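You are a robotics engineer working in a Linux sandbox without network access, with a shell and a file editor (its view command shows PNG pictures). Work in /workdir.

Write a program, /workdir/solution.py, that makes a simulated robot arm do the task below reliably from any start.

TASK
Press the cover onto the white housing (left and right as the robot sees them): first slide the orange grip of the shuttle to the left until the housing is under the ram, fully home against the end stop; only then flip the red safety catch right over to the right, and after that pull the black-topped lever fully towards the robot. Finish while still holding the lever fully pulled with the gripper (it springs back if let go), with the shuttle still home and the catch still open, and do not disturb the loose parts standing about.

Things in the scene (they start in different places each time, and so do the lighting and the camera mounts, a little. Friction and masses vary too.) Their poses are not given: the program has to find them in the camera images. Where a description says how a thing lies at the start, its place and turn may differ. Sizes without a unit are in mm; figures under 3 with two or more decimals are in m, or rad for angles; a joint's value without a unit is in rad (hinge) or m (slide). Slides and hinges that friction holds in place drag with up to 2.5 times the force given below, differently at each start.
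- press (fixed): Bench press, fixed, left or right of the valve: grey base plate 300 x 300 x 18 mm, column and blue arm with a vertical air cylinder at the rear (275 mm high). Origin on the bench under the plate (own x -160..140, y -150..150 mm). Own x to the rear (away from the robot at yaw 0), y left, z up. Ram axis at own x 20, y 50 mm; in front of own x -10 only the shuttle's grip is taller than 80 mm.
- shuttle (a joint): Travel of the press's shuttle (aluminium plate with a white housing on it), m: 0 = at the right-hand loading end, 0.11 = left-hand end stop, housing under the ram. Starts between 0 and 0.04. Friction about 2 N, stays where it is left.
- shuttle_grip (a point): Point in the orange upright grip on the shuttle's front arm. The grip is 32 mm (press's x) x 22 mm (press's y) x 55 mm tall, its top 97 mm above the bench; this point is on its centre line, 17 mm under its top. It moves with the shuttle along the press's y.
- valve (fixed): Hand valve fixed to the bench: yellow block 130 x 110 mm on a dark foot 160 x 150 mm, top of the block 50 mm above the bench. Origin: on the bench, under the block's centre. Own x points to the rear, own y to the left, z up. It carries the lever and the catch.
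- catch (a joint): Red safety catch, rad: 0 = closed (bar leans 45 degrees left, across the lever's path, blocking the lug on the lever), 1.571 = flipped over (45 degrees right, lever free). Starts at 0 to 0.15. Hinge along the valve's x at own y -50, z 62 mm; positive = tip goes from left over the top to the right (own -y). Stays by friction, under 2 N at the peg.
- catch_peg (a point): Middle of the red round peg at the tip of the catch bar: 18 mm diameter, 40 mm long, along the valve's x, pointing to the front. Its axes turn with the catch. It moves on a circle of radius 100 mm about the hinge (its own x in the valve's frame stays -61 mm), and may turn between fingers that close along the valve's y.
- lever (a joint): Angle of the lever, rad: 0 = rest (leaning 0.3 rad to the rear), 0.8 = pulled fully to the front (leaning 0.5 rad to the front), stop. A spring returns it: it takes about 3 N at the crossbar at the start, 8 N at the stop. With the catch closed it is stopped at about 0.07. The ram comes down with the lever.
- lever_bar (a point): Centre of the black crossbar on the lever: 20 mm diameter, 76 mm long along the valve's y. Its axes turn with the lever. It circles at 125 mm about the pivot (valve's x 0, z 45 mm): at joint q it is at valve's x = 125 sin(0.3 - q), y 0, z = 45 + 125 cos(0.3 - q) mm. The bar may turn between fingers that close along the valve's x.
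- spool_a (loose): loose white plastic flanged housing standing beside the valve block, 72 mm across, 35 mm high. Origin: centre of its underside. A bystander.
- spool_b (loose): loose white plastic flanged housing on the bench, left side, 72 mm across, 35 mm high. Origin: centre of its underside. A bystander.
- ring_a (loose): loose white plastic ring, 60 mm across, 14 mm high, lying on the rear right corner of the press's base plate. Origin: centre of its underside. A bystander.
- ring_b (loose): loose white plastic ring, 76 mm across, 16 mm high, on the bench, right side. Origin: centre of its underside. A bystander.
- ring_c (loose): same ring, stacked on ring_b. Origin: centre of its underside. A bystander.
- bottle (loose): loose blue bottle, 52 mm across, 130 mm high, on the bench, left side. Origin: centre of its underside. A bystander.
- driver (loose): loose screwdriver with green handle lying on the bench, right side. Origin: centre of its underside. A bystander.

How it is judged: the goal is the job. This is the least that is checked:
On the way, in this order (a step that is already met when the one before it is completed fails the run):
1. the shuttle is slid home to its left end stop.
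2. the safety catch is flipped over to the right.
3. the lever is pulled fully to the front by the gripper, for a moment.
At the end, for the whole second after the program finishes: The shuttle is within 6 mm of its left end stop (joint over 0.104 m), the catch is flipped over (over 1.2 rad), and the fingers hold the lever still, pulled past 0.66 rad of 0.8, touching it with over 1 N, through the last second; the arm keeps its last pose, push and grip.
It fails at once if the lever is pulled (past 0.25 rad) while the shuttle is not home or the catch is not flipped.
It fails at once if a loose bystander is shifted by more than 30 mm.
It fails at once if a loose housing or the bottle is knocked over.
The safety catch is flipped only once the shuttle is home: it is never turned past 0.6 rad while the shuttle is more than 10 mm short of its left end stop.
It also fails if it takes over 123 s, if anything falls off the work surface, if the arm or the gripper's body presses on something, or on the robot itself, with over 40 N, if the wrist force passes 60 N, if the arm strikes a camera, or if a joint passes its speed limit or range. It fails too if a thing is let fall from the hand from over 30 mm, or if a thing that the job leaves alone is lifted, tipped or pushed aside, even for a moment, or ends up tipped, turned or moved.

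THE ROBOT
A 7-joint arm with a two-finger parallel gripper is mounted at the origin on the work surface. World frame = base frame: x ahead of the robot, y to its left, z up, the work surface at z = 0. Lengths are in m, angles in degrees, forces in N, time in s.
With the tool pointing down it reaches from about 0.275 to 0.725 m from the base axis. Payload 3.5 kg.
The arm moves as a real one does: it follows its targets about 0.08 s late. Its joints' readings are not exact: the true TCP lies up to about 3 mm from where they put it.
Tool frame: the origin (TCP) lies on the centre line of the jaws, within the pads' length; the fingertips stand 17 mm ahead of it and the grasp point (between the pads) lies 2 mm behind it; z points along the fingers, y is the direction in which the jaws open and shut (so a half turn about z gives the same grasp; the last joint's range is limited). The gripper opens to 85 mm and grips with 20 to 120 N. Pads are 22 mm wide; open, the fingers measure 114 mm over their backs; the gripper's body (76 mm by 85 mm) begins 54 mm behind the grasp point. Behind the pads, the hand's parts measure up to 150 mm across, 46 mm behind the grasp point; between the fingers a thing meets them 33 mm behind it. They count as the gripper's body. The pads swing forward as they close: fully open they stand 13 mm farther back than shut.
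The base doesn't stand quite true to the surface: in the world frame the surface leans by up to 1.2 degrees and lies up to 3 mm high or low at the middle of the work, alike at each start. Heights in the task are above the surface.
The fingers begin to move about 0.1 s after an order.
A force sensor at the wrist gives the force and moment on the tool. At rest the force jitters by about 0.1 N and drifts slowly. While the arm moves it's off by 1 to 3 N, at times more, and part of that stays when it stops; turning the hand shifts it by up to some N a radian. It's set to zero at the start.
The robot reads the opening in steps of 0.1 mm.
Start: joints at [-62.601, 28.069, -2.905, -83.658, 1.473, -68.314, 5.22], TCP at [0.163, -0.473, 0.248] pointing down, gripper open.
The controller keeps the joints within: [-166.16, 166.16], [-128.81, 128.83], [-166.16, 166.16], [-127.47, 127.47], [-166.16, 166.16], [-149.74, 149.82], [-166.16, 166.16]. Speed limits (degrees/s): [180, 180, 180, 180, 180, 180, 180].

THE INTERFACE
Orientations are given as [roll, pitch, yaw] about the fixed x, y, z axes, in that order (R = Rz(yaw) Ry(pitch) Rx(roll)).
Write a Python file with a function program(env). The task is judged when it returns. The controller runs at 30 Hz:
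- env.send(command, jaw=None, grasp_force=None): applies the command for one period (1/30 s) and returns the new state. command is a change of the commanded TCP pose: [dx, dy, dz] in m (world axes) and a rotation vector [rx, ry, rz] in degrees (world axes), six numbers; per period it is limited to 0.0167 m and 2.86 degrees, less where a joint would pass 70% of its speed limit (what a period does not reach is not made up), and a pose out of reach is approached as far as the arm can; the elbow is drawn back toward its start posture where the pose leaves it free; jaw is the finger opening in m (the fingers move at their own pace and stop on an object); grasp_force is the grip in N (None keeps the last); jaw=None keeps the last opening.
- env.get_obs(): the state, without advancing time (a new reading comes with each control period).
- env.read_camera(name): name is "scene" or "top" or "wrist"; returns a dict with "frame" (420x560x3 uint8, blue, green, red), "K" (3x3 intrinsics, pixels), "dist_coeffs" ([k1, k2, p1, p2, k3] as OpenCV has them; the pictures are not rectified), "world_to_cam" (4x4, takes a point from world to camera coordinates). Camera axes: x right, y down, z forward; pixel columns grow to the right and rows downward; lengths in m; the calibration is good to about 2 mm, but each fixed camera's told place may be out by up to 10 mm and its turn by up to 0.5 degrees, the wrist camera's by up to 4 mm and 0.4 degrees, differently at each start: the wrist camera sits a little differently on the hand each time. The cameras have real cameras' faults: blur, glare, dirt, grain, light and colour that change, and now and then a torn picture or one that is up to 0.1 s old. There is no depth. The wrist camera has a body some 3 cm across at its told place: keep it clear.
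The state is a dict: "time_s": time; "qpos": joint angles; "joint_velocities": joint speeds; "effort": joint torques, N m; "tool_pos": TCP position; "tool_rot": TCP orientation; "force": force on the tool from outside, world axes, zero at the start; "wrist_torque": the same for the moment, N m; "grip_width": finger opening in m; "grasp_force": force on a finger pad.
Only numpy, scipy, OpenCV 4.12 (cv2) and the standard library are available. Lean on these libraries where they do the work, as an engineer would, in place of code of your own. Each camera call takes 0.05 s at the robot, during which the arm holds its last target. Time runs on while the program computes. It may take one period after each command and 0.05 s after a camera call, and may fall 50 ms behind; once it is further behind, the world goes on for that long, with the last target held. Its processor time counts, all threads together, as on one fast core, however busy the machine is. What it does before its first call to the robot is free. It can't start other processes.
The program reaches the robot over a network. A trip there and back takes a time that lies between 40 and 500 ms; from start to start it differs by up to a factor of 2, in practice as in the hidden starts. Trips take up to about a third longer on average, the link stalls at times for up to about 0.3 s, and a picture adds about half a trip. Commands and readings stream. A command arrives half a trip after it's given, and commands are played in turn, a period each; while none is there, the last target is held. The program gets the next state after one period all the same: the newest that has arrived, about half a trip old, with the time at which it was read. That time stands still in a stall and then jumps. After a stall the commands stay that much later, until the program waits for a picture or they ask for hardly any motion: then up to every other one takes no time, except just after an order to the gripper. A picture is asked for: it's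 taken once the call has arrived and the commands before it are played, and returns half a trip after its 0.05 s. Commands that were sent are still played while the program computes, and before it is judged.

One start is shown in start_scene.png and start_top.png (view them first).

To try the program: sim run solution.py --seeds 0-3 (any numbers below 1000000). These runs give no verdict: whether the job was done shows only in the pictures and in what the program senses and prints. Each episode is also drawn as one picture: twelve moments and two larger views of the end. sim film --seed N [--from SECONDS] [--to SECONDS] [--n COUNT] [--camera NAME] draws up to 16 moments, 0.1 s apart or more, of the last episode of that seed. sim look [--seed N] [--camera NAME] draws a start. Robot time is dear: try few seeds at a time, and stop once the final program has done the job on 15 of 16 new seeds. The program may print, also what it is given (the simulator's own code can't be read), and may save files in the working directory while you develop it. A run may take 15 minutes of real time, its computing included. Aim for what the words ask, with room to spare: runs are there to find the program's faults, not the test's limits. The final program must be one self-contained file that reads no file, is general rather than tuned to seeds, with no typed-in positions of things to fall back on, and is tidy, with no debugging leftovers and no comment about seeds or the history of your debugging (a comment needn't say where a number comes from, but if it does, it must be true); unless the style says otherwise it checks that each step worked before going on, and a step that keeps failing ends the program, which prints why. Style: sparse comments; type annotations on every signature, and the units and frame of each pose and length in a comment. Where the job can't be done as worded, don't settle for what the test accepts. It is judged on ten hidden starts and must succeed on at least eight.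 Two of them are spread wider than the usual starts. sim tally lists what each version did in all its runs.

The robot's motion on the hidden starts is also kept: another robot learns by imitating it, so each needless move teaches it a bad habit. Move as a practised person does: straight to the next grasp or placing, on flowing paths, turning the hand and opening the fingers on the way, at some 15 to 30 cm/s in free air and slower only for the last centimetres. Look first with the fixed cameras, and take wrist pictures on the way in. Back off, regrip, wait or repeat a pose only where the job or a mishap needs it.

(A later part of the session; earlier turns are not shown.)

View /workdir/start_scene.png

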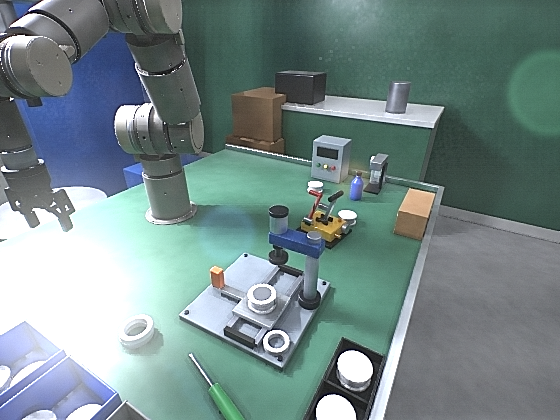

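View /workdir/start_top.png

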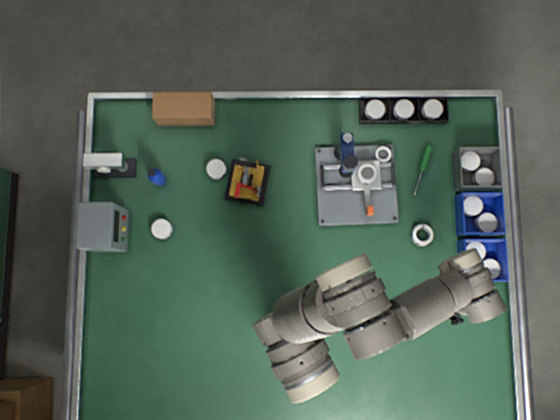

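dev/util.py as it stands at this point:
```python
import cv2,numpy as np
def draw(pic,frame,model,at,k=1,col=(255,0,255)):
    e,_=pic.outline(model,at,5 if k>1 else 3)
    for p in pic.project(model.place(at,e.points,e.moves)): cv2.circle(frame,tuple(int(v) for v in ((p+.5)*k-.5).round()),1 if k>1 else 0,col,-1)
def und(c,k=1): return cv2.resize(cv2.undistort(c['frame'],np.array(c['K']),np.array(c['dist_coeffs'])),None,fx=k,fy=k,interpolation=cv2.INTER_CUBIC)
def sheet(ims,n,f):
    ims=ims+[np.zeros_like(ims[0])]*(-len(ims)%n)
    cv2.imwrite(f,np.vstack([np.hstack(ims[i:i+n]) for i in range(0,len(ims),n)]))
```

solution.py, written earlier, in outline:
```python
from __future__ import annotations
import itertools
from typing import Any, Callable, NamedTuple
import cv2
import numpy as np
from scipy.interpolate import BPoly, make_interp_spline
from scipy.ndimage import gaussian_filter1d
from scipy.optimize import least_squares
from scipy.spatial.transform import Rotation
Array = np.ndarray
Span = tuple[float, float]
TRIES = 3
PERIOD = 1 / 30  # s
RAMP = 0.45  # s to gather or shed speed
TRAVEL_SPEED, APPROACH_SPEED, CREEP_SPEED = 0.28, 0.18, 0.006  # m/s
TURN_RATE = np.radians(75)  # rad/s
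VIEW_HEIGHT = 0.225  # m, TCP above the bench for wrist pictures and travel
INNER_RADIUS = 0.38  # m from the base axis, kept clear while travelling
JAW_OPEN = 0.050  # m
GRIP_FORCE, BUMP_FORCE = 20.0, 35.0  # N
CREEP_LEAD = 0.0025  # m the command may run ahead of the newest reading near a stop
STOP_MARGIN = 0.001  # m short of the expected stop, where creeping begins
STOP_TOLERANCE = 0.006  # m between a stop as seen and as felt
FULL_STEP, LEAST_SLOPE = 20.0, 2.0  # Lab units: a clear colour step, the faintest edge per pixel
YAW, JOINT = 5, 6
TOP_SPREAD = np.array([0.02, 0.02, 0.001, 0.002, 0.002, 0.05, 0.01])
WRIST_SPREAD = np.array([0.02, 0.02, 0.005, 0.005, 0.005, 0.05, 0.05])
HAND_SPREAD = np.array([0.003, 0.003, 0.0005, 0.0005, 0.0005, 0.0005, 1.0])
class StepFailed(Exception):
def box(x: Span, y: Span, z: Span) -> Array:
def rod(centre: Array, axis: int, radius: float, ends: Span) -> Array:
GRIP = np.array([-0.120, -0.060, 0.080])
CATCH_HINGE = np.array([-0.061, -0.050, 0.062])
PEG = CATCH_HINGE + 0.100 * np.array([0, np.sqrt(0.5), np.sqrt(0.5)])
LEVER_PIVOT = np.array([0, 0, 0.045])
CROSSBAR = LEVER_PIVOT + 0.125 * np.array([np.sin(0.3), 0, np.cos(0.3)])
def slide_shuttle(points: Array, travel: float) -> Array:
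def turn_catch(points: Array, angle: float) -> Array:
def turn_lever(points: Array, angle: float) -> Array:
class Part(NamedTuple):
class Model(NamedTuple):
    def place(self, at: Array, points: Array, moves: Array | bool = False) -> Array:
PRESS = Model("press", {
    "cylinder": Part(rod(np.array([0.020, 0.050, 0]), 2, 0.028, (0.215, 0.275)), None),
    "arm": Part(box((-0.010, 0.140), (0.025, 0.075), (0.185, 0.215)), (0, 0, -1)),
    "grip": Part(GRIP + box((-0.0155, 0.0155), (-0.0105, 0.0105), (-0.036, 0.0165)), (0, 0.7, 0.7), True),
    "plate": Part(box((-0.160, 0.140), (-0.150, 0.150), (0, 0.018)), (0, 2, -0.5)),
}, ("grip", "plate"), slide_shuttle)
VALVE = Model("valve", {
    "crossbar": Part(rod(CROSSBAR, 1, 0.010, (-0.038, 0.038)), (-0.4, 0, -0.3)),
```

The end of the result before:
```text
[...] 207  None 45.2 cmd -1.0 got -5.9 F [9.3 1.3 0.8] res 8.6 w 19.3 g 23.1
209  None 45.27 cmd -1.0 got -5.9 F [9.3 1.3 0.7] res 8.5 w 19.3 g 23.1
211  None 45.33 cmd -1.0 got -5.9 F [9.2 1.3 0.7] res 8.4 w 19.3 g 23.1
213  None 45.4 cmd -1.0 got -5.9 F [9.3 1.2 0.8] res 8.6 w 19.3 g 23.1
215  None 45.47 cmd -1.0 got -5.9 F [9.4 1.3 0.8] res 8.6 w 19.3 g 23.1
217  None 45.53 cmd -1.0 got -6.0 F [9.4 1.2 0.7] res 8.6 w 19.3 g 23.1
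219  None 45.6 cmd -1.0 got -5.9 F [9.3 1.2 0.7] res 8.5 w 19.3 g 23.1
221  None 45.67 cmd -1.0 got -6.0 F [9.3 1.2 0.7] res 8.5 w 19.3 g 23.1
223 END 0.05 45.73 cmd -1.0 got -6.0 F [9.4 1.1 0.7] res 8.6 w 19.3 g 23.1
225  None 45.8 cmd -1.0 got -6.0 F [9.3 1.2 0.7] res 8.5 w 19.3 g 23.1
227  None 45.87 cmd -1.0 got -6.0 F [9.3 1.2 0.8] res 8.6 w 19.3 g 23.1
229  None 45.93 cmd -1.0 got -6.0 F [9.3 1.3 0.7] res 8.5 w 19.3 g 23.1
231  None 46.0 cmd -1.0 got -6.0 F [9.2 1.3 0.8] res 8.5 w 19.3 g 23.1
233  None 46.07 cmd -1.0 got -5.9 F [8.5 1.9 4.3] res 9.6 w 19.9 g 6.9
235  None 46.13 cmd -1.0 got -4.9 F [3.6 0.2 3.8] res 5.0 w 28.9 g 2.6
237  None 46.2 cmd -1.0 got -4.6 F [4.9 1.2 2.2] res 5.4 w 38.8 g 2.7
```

View /workdir/pics/film_5_1.png

```bash
cd /workdir; cat > dev/b.py <<'E'
import sys,pickle; sys.path[:0]=['.','dev']
from solution import *; from util import *
np.set_printoptions(suppress=True,linewidth=220,precision=1)
R=pickle.load(open(sys.argv[1],'rb')); L=R['log']
r=R['drive'][2]; p=r['p0'].copy(); Rf=Rotation.from_euler('xyz',r['at'][3:6]).inv()
for i in range(r['i0']-1,r['i0']+60):
    c,j,o=L[i]
    if i>=r['i0']: p=p+c[:3]
    if i%3==0: print(i-r['i0'],Rf.apply(p-r['at'][:3])*1000,Rf.apply(o['tool_pos']-r['at'][:3])*1000,np.array(o['tool_rot']),np.array(o['qpos']),np.array(o['joint_velocities']),np.array(o['effort']))
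ims=[]
for r in R['insp'][:4]:
    n,c,o,_=R['shots'][r['shot']]; pic=Picture(c,2.5); im=und(c,2); print(np.array(o['qpos']),o['grip_width'],np.array(o['joint_velocities']))
    told=np.r_[o['tool_pos'],np.radians(o['tool_rot']),0]; h,su=pic.refine(HAND,pic.search(HAND,[told],.007,.001),HAND_SPREAD,(4,3)); draw(pic,im,HAND,h,2,(0,255,255)); print(su,(h-told)[:3]*1000)
    at=r['at']+np.r_[Rotation.from_euler('xyz',told[3:6]).apply(np.median(r['fo'],0)),0,0,0,0]
    draw(pic,im,PRESS if r['model']=='press' else VALVE,at,2); ims.append(im[:700,100:1060])
sheet(ims,2,'m.png')
E
python3 dev/b.py data/run_a_*.pkl
```

View /workdir/m.png

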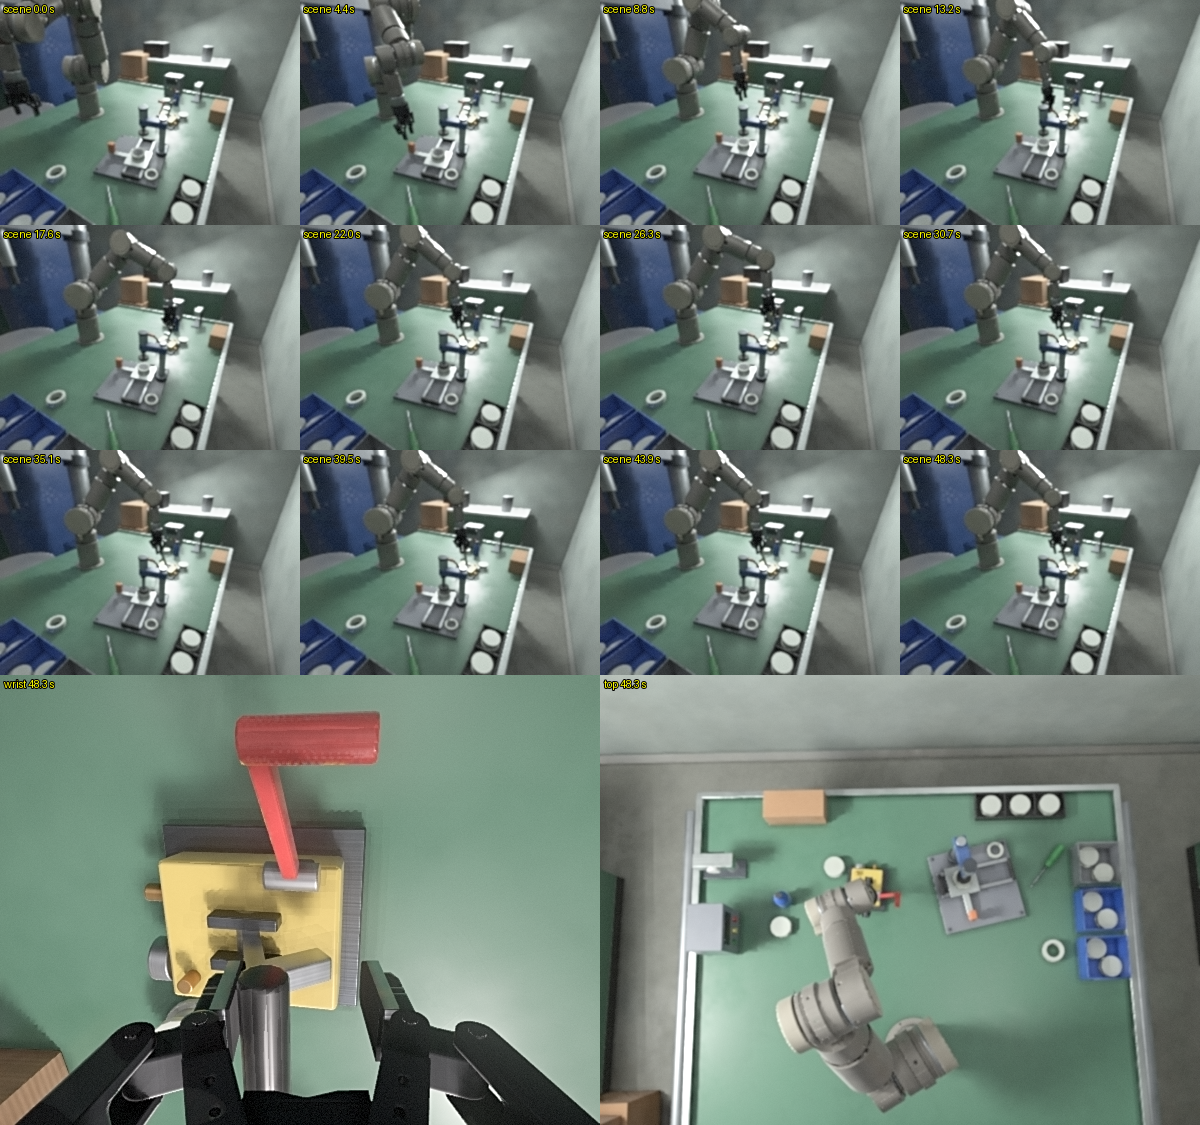

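```text
0 [ 36.  -24.  164.7] [ 36.5 -24.3 164.3] [-170.7    0.3  -95.8] [ 25.5  46.3 -12.  -71.7   6.4 -54.1 110.2] [-1.8 -1.6  4.1 -1.9 -4.2  0.7  2.6] [ -5.  -97.1  -8.6  16.6  -4.3   1.2   0.3]
3 [ 35.2 -24.  164.9] [ 36.2 -24.3 164.4] [-170.7    0.3  -95.8] [ 25.4  46.1 -11.6 -72.    6.  -54.  110.5] [-1.7 -1.6  4.  -2.1 -3.9  0.7  2.2] [ -5.2 -97.6  -8.7  17.3  -4.3   1.5   0.3]
6 [ 31.7 -24.  165.9] [ 36.1 -24.3 164.4] [-170.7    0.3  -95.8] [ 25.2  45.9 -11.3 -72.1   5.7 -54.  110.7] [-1.8 -1.6  3.8 -1.8 -3.5  0.6  2.2] [ -5.1 -98.5  -8.6  17.5  -4.3   1.5   0.3]
9 [ 24.6 -24.  167.6] [ 36.  -24.3 164.4] [-170.7    0.3  -95.8] [ 25.   45.8 -10.9 -72.3   5.3 -53.9 110.9] [-1.6 -1.6  3.5 -1.8 -3.5  0.6  2.1] [ -4.8 -99.7  -8.7  17.4  -4.2   1.5   0.3]
12 [ 15.2 -24.  169.1] [ 35.7 -24.3 164.5] [-170.7    0.3  -95.8] [ 24.9  45.6 -10.6 -72.5   5.  -53.8 111.1] [-0.9 -2.6  2.7 -3.5 -2.9  1.5  2.1] [  -2.7 -105.4   -9.6   14.8   -4.1    1.7    0.2]
15 [  5.5 -24.  169.9] [ 33.8 -24.3 165.1] [-170.7    0.3  -95.8] [ 24.9  45.2 -10.4 -73.1   4.8 -53.5 111.4] [ 0.8 -5.6  1.1 -8.7 -1.   4.4  2.1] [   8.8 -112.4  -11.4   11.2   -4.1    1.     0.3]
18 [ -4.3 -24.  169.9] [ 28.3 -24.2 166.9] [-170.6    0.4  -95.8] [ 25.2  44.4 -10.4 -74.4   4.7 -53.  111.6] [  5.2 -10.2  -0.9 -15.6  -1.5   5.4   2.8] [   9.  -107.9  -20.1   10.9   -3.7    0.6    0.3]
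21 [-14.1 -24.  169.2] [ 19.7 -24.2 169.1] [-170.6    0.4  -95.8] [ 25.9  43.3 -10.6 -76.1   4.7 -52.4 111.9] [  7.5 -11.3  -3.1 -19.    0.1   7.9   2.9] [  7.9 -97.8 -17.5  13.1  -2.4   0.4   0.3]
24 [-23.8 -24.  167.7] [ 10.4 -24.2 170.9] [-170.5    0.3  -95.7] [ 26.6  42.2 -10.9 -78.    4.7 -51.5 112.2] [  8.  -10.8  -3.4 -19.4   0.1   8.9   3.1] [  6.3 -92.7 -17.   13.8  -0.6   0.1   0.2]
27 [-33.3 -24.  165.5] [  1.3 -24.2 171.9] [-170.4    0.3  -95.7] [ 27.4  41.2 -11.3 -80.    4.7 -50.6 112.5] [  8.2  -9.6  -3.5 -19.    0.    9.6   3.2] [  6.2 -90.  -16.6  12.5   1.5  -0.3   0.2]
30 [-42.6 -24.  162.5] [ -7.7 -24.1 172.2] [-170.2    0.3  -95.7] [ 28.3  40.2 -11.6 -81.8   4.7 -49.6 112.8] [  8.3  -9.2  -3.6 -18.8   0.7  10.4   3.1] [  6.6 -86.3 -15.5  10.9   1.3  -0.5   0.2]
33 [-51.  -24.  159.1] [-16.6 -24.1 171.9] [-170.1    0.4  -95.7] [ 29.1  39.4 -12.  -83.7   4.8 -48.5 113.2] [  8.5  -8.3  -3.7 -18.7   0.6  11.    3.2] [  6.6 -81.8 -14.4   9.1   1.9  -0.9   0.3]
36 [-56.5 -24.  156.5] [-25.2 -24.1 171. ] [-170.     0.4  -95.7] [ 30.   38.6 -12.4 -85.6   4.9 -47.4 113.5] [  8.6  -7.5  -3.7 -18.4   0.7  11.4   3.5] [  6.6 -76.7 -13.    7.2   2.4  -1.    0.2]
39 [-58.7 -24.  155.3] [-34.4 -24.  168.6] [-169.9    0.4  -95.7] [ 30.8  37.9 -12.7 -87.4   5.  -46.2 113.9] [  8.6  -5.7  -2.9 -19.    1.5  11.9   3.3] [  6.4 -74.1 -12.5   7.2   2.3  -1.1   0.2]
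42 [-59.  -24.  155.2] [-43.5 -23.9 165. ] [-170.     0.4  -95.6] [ 31.6  37.4 -13.  -89.3   5.1 -45.1 114.2] [  7.4  -4.5  -2.4 -16.7   1.2  11.3   3.3] [  4.1 -72.8 -12.3  10.6   2.2  -1.3   0.2]
45 [-59.  -24.  155.2] [-50.6 -23.8 161.8] [-170.     0.4  -95.6] [ 32.2  37.  -13.2 -90.7   5.2 -44.1 114.5] [  4.4  -2.7  -0.9 -10.9   0.3   7.7   2.4] [  1.9 -72.  -11.9  13.6   1.9  -1.6   0.3]
48 [-59.  -24.  155.2] [-54.1 -23.8 160. ] [-170.1    0.4  -95.7] [ 32.5  36.8 -13.2 -91.4   5.2 -43.6 114.7] [ 0.9 -1.1  0.  -3.8  0.4  2.4  1.5] [  2.4 -73.5  -9.1  12.9   0.4  -1.4   0.2]
51 [-59.  -24.  155.2] [-54.6 -23.8 159.8] [-170.     0.5  -95.7] [ 32.5  36.8 -13.2 -91.6   5.2 -43.4 114.8] [-0.2 -0.4  0.7 -0.8 -0.3  0.8  0.8] [ -2.2 -75.4  -3.2   9.   -3.1  -1.5   0.2]
54 [-59.  -24.  155.2] [-54.8 -23.7 159.7] [-170.     0.5  -95.7] [ 32.5  36.7 -13.1 -91.7   5.  -43.4 114.9] [-0.7 -0.5  1.5 -0.7 -1.7  0.1  1.2] [ -4.3 -77.2  -3.7   8.7  -1.9  -1.    0.3]
57 [-59.  -24.  155.2] [-54.9 -23.7 159.7] [-170.     0.4  -95.7] [ 32.4  36.6 -12.9 -91.7   4.9 -43.4 115. ] [-0.8 -0.7  1.5 -0.7 -1.3  0.2  1.1] [ -3.5 -76.7  -3.5   8.8  -2.   -0.9   0.3]
[-40.5  22.8  12.3 -94.    2.5 -55.9 -42.6] 0.049980000000000004 [ 0.3  0.3  0.2 -0.   0.2 -0.5 -0.1]
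{'body': np.float64(0.0), 'link a': np.float64(0.0), 'link b': np.float64(0.0), 'pad a': np.float64(0.8), 'pad b': np.float64(1.0)} [-3.3  2.5  0.5]
[ 38.6  29.2  -8.6 -89.9  -2.2 -53.1  38. ] 0.049980000000000004 [ 0.2  0.4  0.5  0.  -0.1  0.1  0.1]
{'body': np.float64(0.0), 'link a': np.float64(0.0), 'link b': np.float64(0.0), 'pad a': np.float64(0.3333333333333333), 'pad b': np.float64(1.0)} [-2.8  2.2  0.4]
[ 27.7  43.5 -16.8 -66.6   9.6 -62.6 108.2] 0.049980000000000004 [-0.2 -0.3 -0.1  0.1 -0.2  0.5  0.2]
{'body': np.float64(0.0), 'link a': np.float64(0.0), 'link b': np.float64(0.0), 'pad a': np.float64(1.0), 'pad b': np.float64(0.8125)} [1.7 2.7 0.6]
[ 21.3  37.8  -2.9 -73.5  -2.1 -60.3 115.8] 0.049980000000000004 [-0.3  0.1  0.1  0.7 -0.2 -0.1  0. ]
{'body': np.float64(0.0), 'link a': np.float64(0.0), 'link b': np.float64(0.0), 'pad a': np.float64(1.0), 'pad b': np.float64(0.26666666666666666)} [1.8 2.7 0.2]
```

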